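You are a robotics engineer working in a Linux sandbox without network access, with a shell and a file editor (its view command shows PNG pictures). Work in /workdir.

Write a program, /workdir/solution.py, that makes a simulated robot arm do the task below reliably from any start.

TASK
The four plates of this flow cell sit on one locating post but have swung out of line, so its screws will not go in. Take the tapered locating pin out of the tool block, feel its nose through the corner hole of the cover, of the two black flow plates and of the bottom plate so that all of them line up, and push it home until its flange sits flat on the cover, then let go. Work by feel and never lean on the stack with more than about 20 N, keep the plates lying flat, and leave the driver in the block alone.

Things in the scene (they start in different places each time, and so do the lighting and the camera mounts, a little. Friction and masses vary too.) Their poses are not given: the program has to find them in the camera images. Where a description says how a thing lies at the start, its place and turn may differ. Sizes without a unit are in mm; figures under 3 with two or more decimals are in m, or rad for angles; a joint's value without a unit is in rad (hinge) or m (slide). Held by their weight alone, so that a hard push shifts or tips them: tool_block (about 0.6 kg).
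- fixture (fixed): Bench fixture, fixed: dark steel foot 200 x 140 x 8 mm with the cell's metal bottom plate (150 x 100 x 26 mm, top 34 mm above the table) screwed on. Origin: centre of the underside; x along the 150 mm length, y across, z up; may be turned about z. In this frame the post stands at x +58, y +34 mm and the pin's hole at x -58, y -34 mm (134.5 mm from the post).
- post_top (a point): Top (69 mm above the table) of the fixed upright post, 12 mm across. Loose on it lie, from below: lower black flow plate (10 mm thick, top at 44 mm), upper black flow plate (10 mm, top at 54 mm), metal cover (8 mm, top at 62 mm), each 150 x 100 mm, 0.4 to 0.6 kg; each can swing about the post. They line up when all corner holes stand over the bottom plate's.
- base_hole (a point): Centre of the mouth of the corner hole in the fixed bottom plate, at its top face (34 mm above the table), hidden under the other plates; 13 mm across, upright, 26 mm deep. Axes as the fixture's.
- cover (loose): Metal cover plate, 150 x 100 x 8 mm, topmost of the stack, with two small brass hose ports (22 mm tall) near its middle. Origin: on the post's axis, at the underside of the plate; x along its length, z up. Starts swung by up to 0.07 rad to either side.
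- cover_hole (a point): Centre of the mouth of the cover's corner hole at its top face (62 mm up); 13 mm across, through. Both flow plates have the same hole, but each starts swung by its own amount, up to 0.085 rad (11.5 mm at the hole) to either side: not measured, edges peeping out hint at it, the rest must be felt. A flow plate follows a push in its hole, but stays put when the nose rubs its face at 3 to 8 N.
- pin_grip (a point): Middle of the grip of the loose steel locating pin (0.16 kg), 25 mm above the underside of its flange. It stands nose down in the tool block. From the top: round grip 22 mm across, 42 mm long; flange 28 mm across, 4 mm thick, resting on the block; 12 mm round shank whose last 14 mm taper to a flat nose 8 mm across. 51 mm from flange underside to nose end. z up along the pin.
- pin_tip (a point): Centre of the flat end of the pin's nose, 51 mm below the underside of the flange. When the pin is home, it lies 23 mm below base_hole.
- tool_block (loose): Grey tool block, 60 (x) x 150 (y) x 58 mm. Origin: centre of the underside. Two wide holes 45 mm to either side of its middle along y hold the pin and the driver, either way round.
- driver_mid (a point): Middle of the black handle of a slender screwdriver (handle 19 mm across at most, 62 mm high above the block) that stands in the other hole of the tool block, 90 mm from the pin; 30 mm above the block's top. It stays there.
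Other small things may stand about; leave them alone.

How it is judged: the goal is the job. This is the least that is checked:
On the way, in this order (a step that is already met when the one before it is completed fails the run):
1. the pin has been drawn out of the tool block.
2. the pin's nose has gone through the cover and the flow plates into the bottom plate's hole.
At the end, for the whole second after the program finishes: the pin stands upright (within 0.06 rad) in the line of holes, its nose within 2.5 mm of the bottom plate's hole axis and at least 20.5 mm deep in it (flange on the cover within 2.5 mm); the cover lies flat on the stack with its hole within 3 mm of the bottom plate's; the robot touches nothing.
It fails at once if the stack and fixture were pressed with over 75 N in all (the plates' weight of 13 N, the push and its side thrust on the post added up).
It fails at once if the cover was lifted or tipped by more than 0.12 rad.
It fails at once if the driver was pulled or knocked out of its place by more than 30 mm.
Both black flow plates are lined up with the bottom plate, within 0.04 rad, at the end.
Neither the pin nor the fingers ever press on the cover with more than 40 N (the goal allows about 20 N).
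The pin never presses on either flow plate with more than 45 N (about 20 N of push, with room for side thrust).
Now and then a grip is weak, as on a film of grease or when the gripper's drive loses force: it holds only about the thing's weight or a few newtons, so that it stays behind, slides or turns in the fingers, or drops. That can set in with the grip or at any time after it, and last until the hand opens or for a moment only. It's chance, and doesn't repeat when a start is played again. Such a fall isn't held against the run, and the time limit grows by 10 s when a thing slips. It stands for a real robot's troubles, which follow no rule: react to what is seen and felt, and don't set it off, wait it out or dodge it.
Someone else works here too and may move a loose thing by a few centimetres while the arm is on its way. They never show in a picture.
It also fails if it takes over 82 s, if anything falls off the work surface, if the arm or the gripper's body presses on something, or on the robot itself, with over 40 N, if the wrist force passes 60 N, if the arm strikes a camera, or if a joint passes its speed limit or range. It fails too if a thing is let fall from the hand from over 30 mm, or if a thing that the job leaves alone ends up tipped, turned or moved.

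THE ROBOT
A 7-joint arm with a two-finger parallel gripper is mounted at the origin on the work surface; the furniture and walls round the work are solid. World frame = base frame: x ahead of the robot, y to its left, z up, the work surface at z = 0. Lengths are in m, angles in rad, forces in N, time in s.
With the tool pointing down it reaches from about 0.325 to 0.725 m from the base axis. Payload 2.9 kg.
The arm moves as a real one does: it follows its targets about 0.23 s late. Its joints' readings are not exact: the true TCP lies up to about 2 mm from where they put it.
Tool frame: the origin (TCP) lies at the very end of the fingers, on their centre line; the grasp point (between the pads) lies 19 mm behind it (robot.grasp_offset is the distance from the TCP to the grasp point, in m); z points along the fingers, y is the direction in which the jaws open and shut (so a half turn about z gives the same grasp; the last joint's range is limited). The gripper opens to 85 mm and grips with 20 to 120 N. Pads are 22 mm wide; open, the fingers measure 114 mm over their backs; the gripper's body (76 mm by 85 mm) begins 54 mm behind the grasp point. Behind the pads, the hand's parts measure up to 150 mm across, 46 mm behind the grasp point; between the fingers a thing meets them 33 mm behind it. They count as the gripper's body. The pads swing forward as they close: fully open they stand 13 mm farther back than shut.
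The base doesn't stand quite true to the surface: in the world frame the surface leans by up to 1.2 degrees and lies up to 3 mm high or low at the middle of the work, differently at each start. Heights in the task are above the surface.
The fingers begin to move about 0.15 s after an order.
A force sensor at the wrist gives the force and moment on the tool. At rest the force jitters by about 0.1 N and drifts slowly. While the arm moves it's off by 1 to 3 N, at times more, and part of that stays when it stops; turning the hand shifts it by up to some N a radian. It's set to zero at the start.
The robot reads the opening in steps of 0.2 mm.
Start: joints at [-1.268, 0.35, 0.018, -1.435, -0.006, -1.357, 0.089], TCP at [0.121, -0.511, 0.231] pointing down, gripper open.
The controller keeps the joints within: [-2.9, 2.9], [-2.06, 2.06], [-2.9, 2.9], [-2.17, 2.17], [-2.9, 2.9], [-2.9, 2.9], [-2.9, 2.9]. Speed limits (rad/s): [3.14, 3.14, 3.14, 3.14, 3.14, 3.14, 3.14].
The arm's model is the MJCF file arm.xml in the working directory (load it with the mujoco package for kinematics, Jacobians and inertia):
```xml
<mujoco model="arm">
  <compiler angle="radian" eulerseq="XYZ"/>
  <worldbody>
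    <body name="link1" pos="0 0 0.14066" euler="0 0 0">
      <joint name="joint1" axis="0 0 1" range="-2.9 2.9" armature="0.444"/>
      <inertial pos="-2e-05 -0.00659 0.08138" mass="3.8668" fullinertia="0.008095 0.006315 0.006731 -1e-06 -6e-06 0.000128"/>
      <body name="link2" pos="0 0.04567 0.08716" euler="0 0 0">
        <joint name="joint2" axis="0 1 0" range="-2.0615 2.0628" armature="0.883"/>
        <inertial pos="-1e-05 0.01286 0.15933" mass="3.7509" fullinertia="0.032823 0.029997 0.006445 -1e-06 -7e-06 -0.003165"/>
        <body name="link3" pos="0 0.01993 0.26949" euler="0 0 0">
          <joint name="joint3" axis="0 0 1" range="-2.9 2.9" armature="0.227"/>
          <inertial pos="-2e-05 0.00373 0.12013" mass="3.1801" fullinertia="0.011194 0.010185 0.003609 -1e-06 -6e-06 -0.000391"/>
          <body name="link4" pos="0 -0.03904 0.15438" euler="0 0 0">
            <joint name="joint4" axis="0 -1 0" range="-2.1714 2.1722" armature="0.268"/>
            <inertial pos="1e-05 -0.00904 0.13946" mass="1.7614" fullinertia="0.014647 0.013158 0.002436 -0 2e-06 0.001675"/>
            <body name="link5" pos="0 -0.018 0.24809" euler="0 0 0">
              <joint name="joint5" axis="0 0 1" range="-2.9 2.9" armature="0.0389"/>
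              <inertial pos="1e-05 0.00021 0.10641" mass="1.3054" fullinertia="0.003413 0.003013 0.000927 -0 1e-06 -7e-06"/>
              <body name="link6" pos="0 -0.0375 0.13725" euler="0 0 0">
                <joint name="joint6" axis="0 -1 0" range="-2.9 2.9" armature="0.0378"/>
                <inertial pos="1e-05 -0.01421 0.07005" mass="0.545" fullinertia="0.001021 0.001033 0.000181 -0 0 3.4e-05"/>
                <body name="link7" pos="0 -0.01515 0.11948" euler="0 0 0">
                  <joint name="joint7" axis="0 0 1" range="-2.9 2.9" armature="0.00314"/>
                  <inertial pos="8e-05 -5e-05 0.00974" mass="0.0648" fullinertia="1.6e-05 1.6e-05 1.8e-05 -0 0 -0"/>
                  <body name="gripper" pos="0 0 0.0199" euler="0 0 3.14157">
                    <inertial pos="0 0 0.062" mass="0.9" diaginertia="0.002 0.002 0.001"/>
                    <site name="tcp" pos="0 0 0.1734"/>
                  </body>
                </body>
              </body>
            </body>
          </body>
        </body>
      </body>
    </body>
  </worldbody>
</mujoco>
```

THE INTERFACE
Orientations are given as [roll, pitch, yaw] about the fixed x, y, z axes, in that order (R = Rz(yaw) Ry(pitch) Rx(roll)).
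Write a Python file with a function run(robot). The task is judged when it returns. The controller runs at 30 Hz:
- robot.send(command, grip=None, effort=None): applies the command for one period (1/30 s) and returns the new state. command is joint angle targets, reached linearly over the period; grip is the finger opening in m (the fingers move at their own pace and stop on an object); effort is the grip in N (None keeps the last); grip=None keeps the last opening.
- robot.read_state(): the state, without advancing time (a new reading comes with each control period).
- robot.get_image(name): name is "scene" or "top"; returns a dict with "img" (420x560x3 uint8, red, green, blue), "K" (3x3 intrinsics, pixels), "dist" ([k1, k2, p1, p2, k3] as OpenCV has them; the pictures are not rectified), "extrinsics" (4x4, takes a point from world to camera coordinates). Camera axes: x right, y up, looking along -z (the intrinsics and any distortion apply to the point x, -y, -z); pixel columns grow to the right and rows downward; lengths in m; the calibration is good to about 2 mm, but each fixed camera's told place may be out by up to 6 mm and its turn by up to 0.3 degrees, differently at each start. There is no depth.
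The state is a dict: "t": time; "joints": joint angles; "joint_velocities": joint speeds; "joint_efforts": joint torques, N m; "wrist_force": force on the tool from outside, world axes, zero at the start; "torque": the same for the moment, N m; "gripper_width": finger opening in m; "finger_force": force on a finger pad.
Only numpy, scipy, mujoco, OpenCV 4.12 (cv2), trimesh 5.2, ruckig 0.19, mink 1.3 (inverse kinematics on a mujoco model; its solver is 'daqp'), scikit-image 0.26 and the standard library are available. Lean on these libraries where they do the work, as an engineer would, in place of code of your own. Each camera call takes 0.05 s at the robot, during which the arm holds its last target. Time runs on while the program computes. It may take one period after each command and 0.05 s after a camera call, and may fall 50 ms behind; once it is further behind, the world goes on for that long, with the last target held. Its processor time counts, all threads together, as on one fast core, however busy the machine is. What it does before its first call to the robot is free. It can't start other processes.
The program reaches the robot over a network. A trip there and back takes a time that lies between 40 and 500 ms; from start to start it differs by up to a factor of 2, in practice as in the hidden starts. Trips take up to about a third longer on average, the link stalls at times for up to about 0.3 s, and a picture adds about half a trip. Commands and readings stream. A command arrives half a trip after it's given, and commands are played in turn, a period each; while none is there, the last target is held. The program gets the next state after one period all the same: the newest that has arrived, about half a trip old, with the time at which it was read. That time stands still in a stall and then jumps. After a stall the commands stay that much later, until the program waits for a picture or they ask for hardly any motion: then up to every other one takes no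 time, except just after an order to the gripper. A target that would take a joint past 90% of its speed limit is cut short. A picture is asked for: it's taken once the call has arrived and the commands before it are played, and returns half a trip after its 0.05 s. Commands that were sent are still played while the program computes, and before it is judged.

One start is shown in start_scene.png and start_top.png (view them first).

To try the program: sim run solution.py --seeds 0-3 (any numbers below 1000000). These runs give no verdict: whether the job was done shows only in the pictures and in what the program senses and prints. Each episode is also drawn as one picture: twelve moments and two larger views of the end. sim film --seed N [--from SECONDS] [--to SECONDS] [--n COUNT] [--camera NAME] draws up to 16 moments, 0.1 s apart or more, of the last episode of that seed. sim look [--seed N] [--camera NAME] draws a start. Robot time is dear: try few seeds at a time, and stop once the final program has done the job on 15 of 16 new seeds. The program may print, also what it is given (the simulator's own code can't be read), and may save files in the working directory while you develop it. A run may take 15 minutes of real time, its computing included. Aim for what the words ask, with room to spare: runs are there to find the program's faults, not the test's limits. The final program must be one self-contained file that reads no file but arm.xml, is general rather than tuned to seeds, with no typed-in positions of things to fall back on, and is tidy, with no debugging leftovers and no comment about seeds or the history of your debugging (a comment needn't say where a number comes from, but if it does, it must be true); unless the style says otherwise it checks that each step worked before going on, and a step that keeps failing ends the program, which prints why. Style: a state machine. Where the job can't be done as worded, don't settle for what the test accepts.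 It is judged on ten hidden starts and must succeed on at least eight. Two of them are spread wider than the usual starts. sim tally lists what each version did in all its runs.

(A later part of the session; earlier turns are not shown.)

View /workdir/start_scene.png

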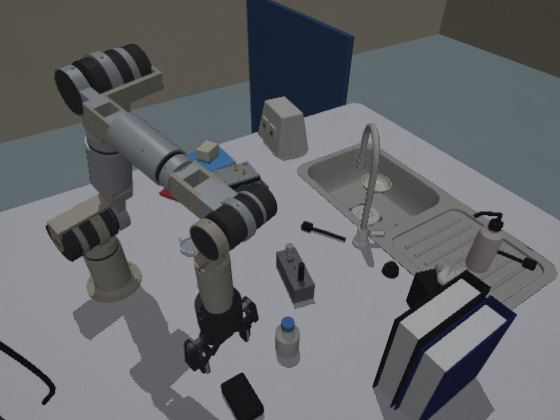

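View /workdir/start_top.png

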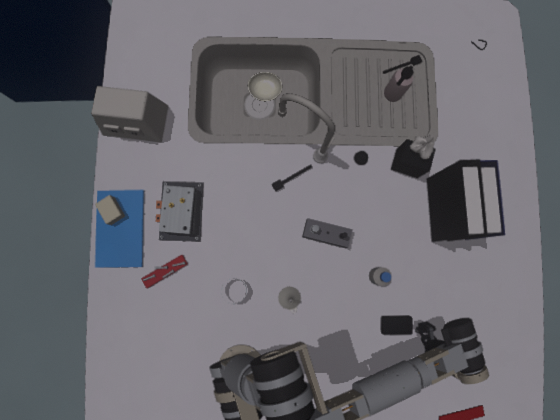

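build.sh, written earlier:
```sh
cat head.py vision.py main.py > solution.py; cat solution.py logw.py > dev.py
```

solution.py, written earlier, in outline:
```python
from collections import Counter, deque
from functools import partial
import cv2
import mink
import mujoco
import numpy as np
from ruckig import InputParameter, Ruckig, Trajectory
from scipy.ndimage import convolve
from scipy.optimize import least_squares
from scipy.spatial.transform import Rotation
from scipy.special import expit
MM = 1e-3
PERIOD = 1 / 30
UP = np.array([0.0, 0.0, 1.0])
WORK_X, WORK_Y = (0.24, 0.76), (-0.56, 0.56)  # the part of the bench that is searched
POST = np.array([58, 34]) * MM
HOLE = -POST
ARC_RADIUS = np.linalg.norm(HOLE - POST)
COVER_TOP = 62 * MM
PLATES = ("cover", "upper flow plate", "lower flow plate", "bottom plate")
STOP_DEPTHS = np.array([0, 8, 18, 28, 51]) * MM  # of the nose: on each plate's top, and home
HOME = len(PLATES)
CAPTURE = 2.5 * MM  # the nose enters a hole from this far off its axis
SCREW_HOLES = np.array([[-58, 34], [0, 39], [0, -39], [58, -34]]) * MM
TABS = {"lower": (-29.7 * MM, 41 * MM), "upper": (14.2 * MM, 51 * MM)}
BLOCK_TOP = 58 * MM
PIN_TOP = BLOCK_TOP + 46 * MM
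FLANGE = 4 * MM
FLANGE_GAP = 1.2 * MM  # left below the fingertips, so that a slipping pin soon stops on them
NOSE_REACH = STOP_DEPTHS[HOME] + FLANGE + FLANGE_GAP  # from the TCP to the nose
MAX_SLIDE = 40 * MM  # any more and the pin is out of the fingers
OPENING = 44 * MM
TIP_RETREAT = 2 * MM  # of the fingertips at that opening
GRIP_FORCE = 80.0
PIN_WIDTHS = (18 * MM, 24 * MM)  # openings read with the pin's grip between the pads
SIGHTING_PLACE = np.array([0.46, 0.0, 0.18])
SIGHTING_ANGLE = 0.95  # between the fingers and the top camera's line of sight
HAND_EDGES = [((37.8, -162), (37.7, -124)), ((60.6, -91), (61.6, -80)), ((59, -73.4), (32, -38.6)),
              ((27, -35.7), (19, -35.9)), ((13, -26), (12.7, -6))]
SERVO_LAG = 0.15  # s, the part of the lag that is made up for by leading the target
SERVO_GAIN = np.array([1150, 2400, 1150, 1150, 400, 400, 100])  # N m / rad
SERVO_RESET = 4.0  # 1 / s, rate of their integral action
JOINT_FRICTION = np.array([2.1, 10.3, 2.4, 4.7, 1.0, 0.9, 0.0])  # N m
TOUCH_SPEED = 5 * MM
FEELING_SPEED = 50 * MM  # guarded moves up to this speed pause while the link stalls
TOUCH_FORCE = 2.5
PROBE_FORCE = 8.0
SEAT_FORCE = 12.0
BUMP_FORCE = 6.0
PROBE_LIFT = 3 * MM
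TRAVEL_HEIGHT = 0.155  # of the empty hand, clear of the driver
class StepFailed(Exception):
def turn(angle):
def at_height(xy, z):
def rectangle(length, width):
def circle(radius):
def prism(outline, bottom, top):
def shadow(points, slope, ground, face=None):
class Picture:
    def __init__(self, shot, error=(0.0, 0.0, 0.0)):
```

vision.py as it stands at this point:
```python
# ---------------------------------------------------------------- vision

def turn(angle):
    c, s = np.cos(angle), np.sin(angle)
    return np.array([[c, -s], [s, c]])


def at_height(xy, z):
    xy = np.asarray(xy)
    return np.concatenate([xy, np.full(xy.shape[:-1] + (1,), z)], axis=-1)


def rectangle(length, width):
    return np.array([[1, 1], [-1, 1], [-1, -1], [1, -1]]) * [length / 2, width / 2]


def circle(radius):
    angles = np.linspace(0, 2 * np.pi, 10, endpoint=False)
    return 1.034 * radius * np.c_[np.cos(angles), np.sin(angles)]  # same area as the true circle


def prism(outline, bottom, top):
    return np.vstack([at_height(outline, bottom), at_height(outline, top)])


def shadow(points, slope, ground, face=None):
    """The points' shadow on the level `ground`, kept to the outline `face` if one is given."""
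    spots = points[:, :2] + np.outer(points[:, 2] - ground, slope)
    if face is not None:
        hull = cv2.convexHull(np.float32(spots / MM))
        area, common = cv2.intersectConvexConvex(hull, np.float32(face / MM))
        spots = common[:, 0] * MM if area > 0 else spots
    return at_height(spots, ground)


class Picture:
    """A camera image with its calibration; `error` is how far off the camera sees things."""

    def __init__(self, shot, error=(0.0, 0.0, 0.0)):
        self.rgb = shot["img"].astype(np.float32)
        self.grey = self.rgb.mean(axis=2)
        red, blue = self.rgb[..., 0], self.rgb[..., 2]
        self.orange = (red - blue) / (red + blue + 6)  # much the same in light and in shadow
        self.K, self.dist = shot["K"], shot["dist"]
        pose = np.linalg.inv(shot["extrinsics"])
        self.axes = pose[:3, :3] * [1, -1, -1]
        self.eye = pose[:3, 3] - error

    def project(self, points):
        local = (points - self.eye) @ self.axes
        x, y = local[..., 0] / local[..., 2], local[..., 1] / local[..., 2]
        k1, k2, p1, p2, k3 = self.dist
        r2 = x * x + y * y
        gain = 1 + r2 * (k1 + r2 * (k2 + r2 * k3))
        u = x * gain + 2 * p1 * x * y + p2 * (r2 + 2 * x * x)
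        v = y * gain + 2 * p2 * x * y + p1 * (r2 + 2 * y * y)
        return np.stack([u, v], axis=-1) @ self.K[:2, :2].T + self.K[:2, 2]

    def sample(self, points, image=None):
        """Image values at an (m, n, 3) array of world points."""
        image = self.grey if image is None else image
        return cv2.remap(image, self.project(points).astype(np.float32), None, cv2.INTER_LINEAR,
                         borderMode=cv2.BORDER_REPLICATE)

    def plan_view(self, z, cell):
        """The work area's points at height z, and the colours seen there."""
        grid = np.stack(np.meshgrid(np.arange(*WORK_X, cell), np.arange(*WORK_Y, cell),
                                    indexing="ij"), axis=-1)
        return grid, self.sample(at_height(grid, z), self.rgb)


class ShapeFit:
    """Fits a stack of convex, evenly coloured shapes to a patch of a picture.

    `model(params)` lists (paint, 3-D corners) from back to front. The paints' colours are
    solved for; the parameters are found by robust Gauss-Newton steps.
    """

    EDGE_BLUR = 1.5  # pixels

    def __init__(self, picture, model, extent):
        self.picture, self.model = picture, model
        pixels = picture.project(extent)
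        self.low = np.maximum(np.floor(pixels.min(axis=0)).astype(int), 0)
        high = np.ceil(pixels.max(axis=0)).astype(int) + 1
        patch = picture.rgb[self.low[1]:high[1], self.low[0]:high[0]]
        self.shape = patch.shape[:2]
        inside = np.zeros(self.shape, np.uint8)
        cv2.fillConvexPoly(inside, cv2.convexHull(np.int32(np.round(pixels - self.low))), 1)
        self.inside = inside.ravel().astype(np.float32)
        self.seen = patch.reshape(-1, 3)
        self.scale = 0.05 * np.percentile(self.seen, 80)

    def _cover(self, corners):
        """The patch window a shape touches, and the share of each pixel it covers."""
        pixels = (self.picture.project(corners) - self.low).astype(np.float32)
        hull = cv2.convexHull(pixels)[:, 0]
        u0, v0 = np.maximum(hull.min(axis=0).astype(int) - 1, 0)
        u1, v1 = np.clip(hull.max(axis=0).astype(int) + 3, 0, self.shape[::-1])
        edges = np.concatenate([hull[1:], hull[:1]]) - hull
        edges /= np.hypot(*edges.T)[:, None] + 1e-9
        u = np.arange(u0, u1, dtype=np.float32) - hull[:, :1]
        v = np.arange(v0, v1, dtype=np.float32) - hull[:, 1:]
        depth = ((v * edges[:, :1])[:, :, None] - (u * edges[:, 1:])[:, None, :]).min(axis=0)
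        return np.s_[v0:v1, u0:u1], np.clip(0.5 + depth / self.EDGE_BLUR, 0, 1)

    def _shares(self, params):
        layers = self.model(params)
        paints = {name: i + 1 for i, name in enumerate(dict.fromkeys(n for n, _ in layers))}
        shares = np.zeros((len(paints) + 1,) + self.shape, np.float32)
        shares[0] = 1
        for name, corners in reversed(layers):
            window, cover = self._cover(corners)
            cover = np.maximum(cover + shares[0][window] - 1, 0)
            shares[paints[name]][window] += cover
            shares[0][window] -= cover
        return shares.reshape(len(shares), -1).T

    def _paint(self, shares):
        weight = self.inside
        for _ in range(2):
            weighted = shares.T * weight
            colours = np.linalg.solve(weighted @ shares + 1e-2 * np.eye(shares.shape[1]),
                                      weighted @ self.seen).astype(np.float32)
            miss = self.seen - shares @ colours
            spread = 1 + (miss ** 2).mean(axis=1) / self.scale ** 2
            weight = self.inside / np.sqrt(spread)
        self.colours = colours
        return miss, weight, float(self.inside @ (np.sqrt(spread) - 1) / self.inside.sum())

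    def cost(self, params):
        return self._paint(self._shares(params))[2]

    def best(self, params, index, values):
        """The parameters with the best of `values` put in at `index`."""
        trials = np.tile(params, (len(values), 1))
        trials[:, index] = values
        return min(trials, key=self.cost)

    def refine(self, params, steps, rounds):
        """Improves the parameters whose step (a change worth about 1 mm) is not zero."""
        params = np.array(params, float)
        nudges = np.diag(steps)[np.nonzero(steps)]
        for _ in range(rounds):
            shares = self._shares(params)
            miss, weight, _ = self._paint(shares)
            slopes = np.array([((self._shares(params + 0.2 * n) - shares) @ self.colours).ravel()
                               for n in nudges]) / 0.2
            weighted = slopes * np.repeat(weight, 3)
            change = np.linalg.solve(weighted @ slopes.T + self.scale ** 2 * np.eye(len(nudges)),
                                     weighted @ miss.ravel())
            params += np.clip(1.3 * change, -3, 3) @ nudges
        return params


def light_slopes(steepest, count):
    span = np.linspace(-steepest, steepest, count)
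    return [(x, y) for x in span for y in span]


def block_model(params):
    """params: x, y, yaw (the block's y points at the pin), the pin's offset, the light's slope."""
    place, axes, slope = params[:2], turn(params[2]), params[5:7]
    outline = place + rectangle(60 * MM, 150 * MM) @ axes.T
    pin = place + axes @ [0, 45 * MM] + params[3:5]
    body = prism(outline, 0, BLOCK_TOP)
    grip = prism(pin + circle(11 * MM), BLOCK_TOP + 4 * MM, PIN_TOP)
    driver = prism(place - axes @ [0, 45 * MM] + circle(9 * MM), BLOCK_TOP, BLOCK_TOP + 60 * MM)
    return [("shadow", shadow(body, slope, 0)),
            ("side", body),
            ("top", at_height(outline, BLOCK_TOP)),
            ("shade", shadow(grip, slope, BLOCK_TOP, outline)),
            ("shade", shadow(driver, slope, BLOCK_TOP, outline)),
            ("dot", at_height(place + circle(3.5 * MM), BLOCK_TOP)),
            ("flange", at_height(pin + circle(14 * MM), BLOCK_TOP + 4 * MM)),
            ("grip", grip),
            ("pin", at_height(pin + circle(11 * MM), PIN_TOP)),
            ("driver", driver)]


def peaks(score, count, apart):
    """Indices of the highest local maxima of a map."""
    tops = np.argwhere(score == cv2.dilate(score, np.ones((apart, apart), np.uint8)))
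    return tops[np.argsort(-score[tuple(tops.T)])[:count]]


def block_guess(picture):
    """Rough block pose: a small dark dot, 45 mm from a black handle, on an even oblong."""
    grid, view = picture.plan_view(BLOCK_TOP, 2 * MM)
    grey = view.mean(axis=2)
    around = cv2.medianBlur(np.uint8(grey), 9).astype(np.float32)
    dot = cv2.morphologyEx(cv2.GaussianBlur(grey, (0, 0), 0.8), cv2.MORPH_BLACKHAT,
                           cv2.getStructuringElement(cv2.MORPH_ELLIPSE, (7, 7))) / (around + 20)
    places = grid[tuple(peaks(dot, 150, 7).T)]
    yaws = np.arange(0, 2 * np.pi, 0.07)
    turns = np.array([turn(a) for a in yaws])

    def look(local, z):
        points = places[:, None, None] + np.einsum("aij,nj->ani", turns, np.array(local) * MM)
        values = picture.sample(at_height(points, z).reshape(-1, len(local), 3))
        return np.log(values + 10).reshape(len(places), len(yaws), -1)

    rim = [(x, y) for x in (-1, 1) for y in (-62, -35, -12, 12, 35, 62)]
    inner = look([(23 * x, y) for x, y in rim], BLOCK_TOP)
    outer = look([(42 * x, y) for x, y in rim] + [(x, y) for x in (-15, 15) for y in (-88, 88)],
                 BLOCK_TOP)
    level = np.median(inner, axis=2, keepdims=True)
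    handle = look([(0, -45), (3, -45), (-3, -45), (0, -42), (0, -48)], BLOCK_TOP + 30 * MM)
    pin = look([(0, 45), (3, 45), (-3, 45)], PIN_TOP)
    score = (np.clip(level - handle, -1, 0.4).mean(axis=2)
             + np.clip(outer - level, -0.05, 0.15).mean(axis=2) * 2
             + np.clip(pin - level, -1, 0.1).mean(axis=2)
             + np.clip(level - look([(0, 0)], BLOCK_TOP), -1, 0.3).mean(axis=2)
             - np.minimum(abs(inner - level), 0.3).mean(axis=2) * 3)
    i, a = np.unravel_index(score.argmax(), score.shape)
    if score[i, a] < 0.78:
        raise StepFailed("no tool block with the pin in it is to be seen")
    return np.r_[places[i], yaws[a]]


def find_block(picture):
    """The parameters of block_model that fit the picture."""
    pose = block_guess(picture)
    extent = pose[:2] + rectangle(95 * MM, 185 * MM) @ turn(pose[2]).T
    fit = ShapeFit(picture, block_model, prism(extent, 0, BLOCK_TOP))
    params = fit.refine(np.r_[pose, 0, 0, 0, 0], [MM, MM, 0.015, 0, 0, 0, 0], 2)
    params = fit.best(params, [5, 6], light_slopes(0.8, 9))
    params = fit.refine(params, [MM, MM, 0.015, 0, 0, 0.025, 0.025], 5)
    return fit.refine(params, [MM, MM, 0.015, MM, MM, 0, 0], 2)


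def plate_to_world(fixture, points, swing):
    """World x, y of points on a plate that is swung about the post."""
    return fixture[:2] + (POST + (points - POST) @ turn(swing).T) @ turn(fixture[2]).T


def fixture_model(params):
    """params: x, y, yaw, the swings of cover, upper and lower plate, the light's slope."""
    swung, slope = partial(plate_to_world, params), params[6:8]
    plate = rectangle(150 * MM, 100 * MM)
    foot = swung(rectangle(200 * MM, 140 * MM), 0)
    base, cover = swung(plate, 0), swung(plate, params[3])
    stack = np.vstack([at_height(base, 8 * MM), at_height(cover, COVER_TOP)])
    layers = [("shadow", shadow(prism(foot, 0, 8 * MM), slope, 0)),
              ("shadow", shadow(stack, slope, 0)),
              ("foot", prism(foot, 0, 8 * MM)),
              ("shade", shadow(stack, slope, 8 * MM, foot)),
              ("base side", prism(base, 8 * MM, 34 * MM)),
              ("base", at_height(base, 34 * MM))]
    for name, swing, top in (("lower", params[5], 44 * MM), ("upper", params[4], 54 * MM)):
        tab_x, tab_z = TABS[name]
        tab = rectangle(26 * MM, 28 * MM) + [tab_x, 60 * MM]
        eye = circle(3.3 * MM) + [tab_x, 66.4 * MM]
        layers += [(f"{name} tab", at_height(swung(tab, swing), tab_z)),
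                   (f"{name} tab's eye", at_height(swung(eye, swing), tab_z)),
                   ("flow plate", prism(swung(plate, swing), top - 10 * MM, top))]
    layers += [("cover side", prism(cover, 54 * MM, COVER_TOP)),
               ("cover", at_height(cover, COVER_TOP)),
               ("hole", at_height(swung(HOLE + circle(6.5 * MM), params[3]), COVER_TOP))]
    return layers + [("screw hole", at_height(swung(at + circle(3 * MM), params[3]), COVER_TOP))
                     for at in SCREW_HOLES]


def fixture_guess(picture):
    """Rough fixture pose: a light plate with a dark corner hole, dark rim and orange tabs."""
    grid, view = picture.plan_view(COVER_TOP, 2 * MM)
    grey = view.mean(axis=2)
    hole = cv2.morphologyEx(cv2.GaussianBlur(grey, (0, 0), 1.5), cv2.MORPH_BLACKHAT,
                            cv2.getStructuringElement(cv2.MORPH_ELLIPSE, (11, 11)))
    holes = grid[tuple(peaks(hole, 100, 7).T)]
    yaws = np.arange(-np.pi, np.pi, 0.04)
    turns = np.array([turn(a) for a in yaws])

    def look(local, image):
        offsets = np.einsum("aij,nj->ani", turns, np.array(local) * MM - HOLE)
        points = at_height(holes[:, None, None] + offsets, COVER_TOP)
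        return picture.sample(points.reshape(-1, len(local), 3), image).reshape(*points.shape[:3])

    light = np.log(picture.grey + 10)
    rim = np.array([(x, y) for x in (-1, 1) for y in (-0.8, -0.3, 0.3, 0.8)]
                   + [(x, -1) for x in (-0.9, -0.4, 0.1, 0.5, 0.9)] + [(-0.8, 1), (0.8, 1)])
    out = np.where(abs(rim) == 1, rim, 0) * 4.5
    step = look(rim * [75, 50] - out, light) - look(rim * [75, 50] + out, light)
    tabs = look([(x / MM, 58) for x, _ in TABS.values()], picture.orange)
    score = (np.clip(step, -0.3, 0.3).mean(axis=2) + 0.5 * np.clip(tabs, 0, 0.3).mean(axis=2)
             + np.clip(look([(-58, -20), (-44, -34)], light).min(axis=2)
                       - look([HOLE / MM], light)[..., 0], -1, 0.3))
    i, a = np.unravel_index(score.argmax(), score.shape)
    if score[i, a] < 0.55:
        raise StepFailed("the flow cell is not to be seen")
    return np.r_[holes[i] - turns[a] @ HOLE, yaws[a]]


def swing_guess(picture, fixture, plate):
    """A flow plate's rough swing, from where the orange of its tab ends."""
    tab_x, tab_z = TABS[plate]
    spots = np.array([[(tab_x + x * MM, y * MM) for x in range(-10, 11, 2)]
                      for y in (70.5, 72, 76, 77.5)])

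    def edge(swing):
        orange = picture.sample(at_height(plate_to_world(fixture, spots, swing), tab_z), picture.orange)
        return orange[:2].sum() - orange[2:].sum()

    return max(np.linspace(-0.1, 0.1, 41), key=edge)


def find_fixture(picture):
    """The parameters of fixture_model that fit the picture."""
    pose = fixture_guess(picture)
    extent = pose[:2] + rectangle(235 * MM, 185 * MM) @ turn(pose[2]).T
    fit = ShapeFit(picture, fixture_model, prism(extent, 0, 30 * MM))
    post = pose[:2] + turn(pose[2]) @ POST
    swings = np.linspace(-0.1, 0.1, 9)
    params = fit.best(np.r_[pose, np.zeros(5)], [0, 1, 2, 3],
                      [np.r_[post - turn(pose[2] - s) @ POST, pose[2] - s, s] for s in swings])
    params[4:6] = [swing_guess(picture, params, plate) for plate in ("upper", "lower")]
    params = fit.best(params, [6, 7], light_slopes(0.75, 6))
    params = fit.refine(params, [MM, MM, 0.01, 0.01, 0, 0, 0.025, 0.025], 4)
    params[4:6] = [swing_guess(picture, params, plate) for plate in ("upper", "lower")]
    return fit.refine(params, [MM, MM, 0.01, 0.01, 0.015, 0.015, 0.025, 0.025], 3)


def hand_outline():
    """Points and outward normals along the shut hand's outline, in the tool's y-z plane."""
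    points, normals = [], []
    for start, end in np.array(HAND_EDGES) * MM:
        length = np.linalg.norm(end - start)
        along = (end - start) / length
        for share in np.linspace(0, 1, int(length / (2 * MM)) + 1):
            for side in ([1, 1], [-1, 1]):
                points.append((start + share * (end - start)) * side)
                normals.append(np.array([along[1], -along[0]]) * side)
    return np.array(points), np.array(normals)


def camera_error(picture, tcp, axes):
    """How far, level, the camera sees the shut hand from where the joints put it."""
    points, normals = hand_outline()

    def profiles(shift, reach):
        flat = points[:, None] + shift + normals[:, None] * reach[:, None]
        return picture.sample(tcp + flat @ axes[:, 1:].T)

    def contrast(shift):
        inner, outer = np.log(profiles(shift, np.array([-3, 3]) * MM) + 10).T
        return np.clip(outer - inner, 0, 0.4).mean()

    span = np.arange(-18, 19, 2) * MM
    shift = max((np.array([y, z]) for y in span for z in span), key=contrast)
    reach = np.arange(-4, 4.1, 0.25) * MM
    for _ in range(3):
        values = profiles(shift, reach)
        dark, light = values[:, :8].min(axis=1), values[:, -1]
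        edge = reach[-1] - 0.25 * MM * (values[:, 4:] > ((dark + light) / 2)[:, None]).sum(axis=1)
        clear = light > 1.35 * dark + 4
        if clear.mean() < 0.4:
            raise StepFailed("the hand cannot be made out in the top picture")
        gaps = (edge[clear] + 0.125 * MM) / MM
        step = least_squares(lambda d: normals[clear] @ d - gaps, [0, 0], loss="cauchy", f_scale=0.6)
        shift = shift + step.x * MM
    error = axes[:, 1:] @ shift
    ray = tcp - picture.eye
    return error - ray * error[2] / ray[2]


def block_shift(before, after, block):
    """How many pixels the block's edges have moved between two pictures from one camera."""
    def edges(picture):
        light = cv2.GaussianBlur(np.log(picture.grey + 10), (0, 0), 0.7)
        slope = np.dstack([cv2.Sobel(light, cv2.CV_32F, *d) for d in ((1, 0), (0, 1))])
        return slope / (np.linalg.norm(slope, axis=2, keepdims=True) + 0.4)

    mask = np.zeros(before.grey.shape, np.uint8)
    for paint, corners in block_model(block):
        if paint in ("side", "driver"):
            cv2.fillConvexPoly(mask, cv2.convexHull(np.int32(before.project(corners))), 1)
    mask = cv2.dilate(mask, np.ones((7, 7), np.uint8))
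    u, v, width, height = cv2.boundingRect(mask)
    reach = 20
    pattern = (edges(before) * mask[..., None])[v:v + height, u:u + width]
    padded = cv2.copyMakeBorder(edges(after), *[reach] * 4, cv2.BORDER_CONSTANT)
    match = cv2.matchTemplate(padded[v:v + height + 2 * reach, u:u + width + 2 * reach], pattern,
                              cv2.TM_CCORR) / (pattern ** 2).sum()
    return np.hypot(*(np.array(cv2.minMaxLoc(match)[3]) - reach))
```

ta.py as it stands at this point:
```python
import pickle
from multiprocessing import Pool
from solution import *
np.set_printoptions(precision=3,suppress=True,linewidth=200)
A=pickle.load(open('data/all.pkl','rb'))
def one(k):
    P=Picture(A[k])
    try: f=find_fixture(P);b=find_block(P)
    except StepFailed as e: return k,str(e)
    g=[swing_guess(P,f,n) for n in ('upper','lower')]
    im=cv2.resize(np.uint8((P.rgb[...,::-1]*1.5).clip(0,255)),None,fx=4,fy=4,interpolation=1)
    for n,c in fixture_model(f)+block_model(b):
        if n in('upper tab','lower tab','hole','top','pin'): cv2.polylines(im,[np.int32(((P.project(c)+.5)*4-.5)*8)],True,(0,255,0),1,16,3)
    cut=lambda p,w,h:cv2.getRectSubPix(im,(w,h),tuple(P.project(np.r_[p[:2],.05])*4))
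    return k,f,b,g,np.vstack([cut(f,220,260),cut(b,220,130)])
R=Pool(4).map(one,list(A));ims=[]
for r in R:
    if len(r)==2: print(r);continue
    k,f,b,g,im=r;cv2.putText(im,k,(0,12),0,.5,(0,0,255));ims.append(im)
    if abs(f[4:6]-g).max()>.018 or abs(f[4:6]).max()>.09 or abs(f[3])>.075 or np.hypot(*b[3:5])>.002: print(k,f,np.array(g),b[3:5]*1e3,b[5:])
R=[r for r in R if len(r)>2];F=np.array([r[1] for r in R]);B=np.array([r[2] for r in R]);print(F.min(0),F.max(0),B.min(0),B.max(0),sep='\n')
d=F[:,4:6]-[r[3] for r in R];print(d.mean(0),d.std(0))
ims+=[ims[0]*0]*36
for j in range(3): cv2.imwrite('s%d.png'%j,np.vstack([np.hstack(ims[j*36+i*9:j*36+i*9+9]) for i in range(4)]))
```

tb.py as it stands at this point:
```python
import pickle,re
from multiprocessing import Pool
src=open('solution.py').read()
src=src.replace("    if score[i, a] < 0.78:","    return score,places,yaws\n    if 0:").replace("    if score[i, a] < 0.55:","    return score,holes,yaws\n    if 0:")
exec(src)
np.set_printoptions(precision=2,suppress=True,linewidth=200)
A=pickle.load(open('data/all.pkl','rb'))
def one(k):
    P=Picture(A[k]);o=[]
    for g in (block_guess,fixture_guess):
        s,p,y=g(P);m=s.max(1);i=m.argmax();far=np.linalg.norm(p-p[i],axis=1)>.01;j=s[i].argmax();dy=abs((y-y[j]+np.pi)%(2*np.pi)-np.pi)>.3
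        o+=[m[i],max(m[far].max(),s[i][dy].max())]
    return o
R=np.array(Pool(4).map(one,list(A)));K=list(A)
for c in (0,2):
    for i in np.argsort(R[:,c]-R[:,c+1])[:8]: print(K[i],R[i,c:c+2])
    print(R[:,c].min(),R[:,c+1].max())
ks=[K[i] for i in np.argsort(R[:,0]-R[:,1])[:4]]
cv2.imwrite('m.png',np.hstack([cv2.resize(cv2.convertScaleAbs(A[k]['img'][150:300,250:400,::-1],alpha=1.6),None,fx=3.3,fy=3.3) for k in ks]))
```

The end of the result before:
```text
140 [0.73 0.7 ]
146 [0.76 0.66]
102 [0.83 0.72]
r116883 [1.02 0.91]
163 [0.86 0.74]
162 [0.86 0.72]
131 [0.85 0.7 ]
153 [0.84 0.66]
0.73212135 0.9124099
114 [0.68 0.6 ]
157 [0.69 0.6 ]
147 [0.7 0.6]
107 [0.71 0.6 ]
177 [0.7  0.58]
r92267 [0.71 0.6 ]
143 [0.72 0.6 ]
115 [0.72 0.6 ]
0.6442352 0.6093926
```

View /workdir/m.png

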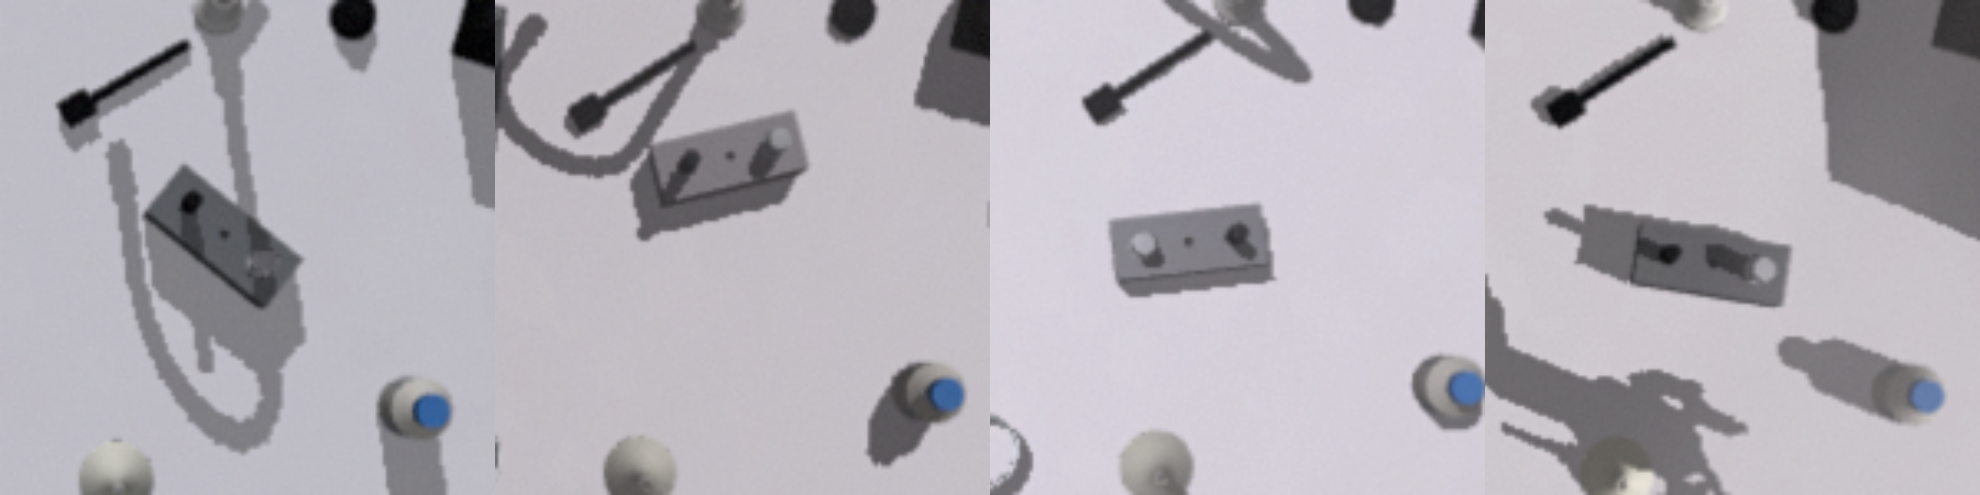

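```bash
cd /workdir; python - <<'E'
s=open('vision.py').read()
a=s.index("def peaks(");b=s.index("def find_block")
s=s[:a]+'''def dark_spots(picture, z, size, count):
    """World x, y of the darkest spots about `size` across, taken to lie at height z."""
    cell = 2 * MM
    grid = np.stack(np.meshgrid(np.arange(*WORK_X, cell), np.arange(*WORK_Y, cell),
                                indexing="ij"), axis=-1)
    light = cv2.GaussianBlur(picture.sample(at_height(grid, z), picture.light), (0, 0),
                             0.22 * size / cell)
    disc = cv2.getStructuringElement(cv2.MORPH_ELLIPSE, (int(size / cell) * 2 - 1,) * 2)
    dark = cv2.morphologyEx(light, cv2.MORPH_BLACKHAT, disc)
    tops = np.argwhere((dark == cv2.dilate(dark, np.ones((7, 7), np.uint8))) & (dark > 0.03))
    return grid[tuple(tops[np.argsort(-dark[tuple(tops.T)])[:count]].T)]


def poses_about(places, local):
    """Poses (x, y, yaw) of every turn that put the point `local` on one of the places."""
    return np.vstack([np.c_[places - turn(yaw) @ local, np.full(len(places), yaw)]
                      for yaw in np.arange(-np.pi, np.pi, 0.06)])


def best_pose(score, poses):
    """The best-scoring pose near any of those given, and its score."""
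    leaders = poses[np.argsort(-score(poses))[:25]]
    span = np.arange(-2, 3) * 1.5 * MM
    nudges = np.array([(x, y, yaw) for x in span for y in span for yaw in (-0.03, 0, 0.03)])
    poses = (leaders[:, None] + nudges).reshape(-1, 3)
    scores = score(poses)
    return poses[scores.argmax()], scores.max()


def look_from(picture, poses, local, z, image=None):
    """For each pose, the log brightness (or `image`) at points given in mm in its frame."""
    local = np.array(local) * MM @ [1, 1j]
    places = (poses[:, :2] @ [1, 1j])[:, None] + np.exp(1j * poses[:, 2:]) * local
    points = at_height(np.stack([places.real, places.imag], axis=-1), z)
    return picture.sample(points, picture.light if image is None else image)


def block_score(picture, poses):
    """Evidence for an even oblong with sharp edges, a dot, a black handle and a lighter pin."""
    look = partial(look_from, picture, poses)
    rim = np.array([(x, y) for x in (-30, 30) for y in range(-62, 63, 25)]
                   + [(x, y) for x in (-18, 0, 18) for y in (-75, 75)])
    out = np.sign(rim) * (abs(rim) == [30, 75])
    inner, edge, outer = (look(rim + gap * out, BLOCK_TOP) for gap in (-4.5, 3, 11))
    level = np.median(inner, axis=1, keepdims=True)
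    handle = look([(0, -45), (4, -45), (-4, -45), (0, -41), (0, -49)], BLOCK_TOP + 30 * MM)
    pin = look([(0, 45), (4, 45), (-4, 45)], PIN_TOP)
    dot = look([(0, 0), (8, 0), (-8, 0), (0, 8), (0, -8)], BLOCK_TOP)
    return (np.clip(level - handle, -1, 0.3).mean(axis=1)
            + np.clip(pin - level, -0.5, 0.1).mean(axis=1)
            + np.clip(dot[:, 1:] - dot[:, :1], -0.2, 0.15).mean(axis=1)
            + 4 * np.minimum(abs(edge - inner), 0.12).mean(axis=1)
            + 2 * np.clip(outer - level, 0, 0.12).mean(axis=1)
            - 4 * np.minimum(abs(inner - level), 0.12).mean(axis=1))


def block_guess(picture, fixture):
    """The block's rough pose, sought round dots and handle-sized spots clear of the fixture."""
    poses = np.vstack([
        poses_about(dark_spots(picture, BLOCK_TOP, 8 * MM, 60), np.zeros(2)),
        poses_about(dark_spots(picture, BLOCK_TOP + 30 * MM, 18 * MM, 40), np.array([0, -45 * MM]))])
    clear = (abs((poses[:, :2] - fixture[:2]) @ turn(fixture[2])) > [120 * MM, 90 * MM]).any(axis=1)
    pose, score = best_pose(partial(block_score, picture), poses[clear])
    if score < 0.6:
        raise StepFailed("the tool block is not to be seen")
    return pose


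'''+s[b:]
s=s.replace("def find_block(picture):","def find_block(picture, fixture):").replace("pose = block_guess(picture)","pose = block_guess(picture, fixture)")
a=s.index("def fixture_guess(");b=s.index("def swing_guess")
s=s[:a]+'''def cover_score(picture, poses):
    """Evidence for a light plate with a dark corner hole, a dark rim and orange tabs."""
    look = partial(look_from, picture, poses)
    rim = np.array([(x, y) for x in (-75, 75) for y in (-40, -15, 15, 40)]
                   + [(x, -50) for x in (-65, -30, 5, 35, 65)] + [(-60, 50), (60, 50)])
    out = 4 * np.sign(rim) * (abs(rim) == [75, 50])
    step = look(rim - out, COVER_TOP) - look(rim + out, COVER_TOP)
    hole = look(HOLE / MM + [(0, 0), (0, 14), (14, 0)], COVER_TOP)
    tabs = [look([(x / MM, y) for y in (54, 59, 64)], COVER_TOP, picture.orange).max(axis=1)
            for x, _ in TABS.values()]
    return (np.clip(step, -0.3, 0.3).mean(axis=1) + np.clip(tabs, 0, 0.15).sum(axis=0)
            + np.clip(hole[:, 1:].min(axis=1) - hole[:, 0], -1, 0.3))


def cover_guess(picture):
    """The rough pose of the cover's middle, sought round hole-sized spots."""
    poses = poses_about(dark_spots(picture, COVER_TOP, 13 * MM, 80), HOLE)
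    pose, score = best_pose(partial(cover_score, picture), poses)
    if score < 0.6:
        raise StepFailed("the flow cell is not to be seen")
    return pose


'''+s[b:]
s=s.replace("fixture_guess(picture)","cover_guess(picture)")
a=s.index("    def plan_view");b=s.index("class ShapeFit")
s=s[:a].rstrip()+"\n\n\n"+s[b:]
s=s.replace("        red, blue =","        self.light = np.log(self.grey + 10)\n        red, blue =").replace("np.log(picture.grey + 10)","picture.light")
open('vision.py','w').write(s)
s=open('main.py').read().replace("find_block(picture)","find_block(picture, self.fixture)");open('main.py','w').write(s)
s=open('ta.py').read().replace("find_block(P)","find_block(P,f)");open('ta.py','w').write(s)
E
sh build.sh; cat > tb.py <<'E'
import pickle,time
from multiprocessing import Pool
import solution as S
from solution import *
np.set_printoptions(precision=2,suppress=True,linewidth=200)
A=pickle.load(open('data/all.pkl','rb'));bp=S.best_pose
def one(k):
    o=[]
    def spy(score,poses):
        p,s=bp(score,poses);far=(np.linalg.norm(poses[:,:2]-p[:2],axis=1)>.02)|(abs((poses[:,2]-p[2]+np.pi)%(2*np.pi)-np.pi)>.4)
        o.extend([s,bp(score,poses[far])[1]]);return p,9
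    S.best_pose=spy;P=Picture(A[k]);f=cover_guess(P);block_guess(P,f);return o
R=np.array(Pool(4).map(one,list(A)));K=list(A)
for c in (0,2):
    for i in np.argsort(R[:,c]-R[:,c+1])[:6]: print(K[i],R[i,c:c+2])
    print(R[:,c].min(),R[:,c+1].max())
E
OMP_NUM_THREADS=1 python tb.py; OMP_NUM_THREADS=1 python ta.py | tail -32
```

View /workdir/s1.png

```text
r96937 [0.9  0.73]
123 [0.9  0.72]
124 [0.9  0.71]
150 [0.9  0.71]
132 [0.89 0.69]
165 [0.89 0.68]
0.86290413 0.7268101
r116883 [1.04 0.92]
146 [1.02 0.88]
141 [1.03 0.76]
163 [1.1  0.83]
150 [1.19 0.9 ]
177 [1.18 0.9 ]
1.0172191 0.9171845
104 [ 0.565  0.15  -0.233  0.     0.006 -0.015 -0.148  0.024] [ 0.025 -0.005] [ 0.78 -0.44] [-0.013 -0.209]
105 [ 0.591  0.131 -0.001  0.007  0.022  0.008  0.309  0.299] [0.045 0.005] [-0.327 -0.436] [-0.053 -0.101]
106 [ 0.628  0.138 -0.024 -0.066 -0.074 -0.046  0.839 -0.318] [-0.05 -0.04] [-0.177  0.313] [ 0.829 -0.287]
107 [ 0.484  0.067  0.134  0.072 -0.044  0.094  0.333  0.287] [-0.035  0.09 ] [-0.18   0.026] [-0.658 -0.288]
112 [ 0.594  0.098 -0.295  0.005  0.058 -0.038  0.053 -0.458] [ 0.08 -0.03] [0.497 0.296] [ 0.058 -0.438]
117 [ 0.526  0.146 -0.09   0.054 -0.03  -0.012  0.799 -0.907] [-0.005 -0.005] [-0.94  -0.729] [0.472 0.561]
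119 [ 0.609  0.166 -0.221 -0.015  0.055 -0.076 -0.141 -0.169] [ 0.075 -0.08 ] [0.57  0.547] [-0.095  0.001]
129 [ 0.631  0.172  0.228  0.044  0.091 -0.013 -0.403  0.504] [ 0.1  -0.01] [ 0.547 -0.841] [-0.282  0.173]
130 [ 0.59   0.162 -0.064  0.004  0.022 -0.013  0.324  0.377] [0.045 0.   ] [ 0.173 -0.949] [0.037 0.345]
137 [ 0.583  0.182  0.07  -0.006  0.031 -0.032  0.433  0.422] [ 0.05 -0.03] [ 0.043 -0.558] [ 0.046 -0.222]
149 [ 0.546  0.202  0.136 -0.036 -0.058  0.092  0.436  0.449] [-0.065  0.08 ] [-0.408 -0.351] [ 0.015 -0.122]
156 [ 0.557  0.064 -0.261  0.046 -0.019  0.041  0.285 -1.07 ] [0.    0.045] [-0.05   0.296] [ 0.251 -1.175]
161 [ 0.535  0.111 -0.147 -0.007  0.022 -0.04  -0.281  0.133] [ 0.045 -0.035] [ 0.588 -0.432] [-0.272  0.159]
166 [ 0.54   0.109 -0.164 -0.064  0.098 -0.056 -0.271  0.141] [ 0.1  -0.05] [ 0.195 -0.589] [-0.27   0.124]
174 [ 0.639  0.117 -0.06   0.048  0.075  0.066  0.08  -0.472] [0.085 0.085] [0.201 0.708] [ 0.227 -0.423]
175 [ 0.622  0.097 -0.28   0.02   0.047 -0.042 -0.233 -0.176] [ 0.07  -0.035] [ 0.472 -0.018] [-0.246 -0.167]
179 [ 0.496  0.065 -0.23   0.02  -0.096  0.068  0.279  0.287] [-0.09  0.06] [-0.308 -0.856] [0.141 0.295]
r110330 [ 0.55   0.13  -0.217  0.068 -0.02   0.067  0.209 -0.079] [0.   0.07] [-0.001 -1.215] [0.097 0.174]
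r116883 [ 0.576  0.177  0.02   0.041 -0.044  0.091  0.391  0.886] [-0.035  0.1  ] [-1.399 -0.33 ] [0.389 0.897]
r120628 [ 0.589  0.22  -0.161  0.009 -0.036  0.059  0.308  0.33 ] [-0.03  0.06] [-2.348 -1.423] [-0.037 -0.15 ]
r85137 [ 0.588  0.195 -0.247 -0.067  0.038  0.011 -0.083 -0.093] [0.06  0.015] [-2.368  0.528] [ 0.188 -0.069]
r86775 [ 0.605  0.06   0.223 -0.005 -0.079  0.039  0.299  0.171] [-0.055  0.045] [-1.797 -0.461] [0.253 0.165]
r88397 [ 0.621  0.087 -0.248  0.022 -0.049 -0.07  -0.04  -0.539] [-0.03  -0.065] [-0.701 -0.115] [-0.031 -0.515]
r89725 [ 0.603  0.093 -0.083 -0.057  0.02   0.021 -0.189 -0.067] [0.04 0.03] [ 0.215 -0.537] [-0.177 -0.018]
[ 0.484  0.012 -0.295 -0.067 -0.096 -0.086 -1.134 -1.07 ]
[0.639 0.228 0.29  0.073 0.098 0.094 1.013 1.058]
[ 0.34  -0.382 -3.175 -0.002 -0.002 -1.056 -1.175]
[ 0.606 -0.112  3.104  0.002  0.002  1.097  0.969]
[-0.008 -0.002] [0.009 0.006]
```

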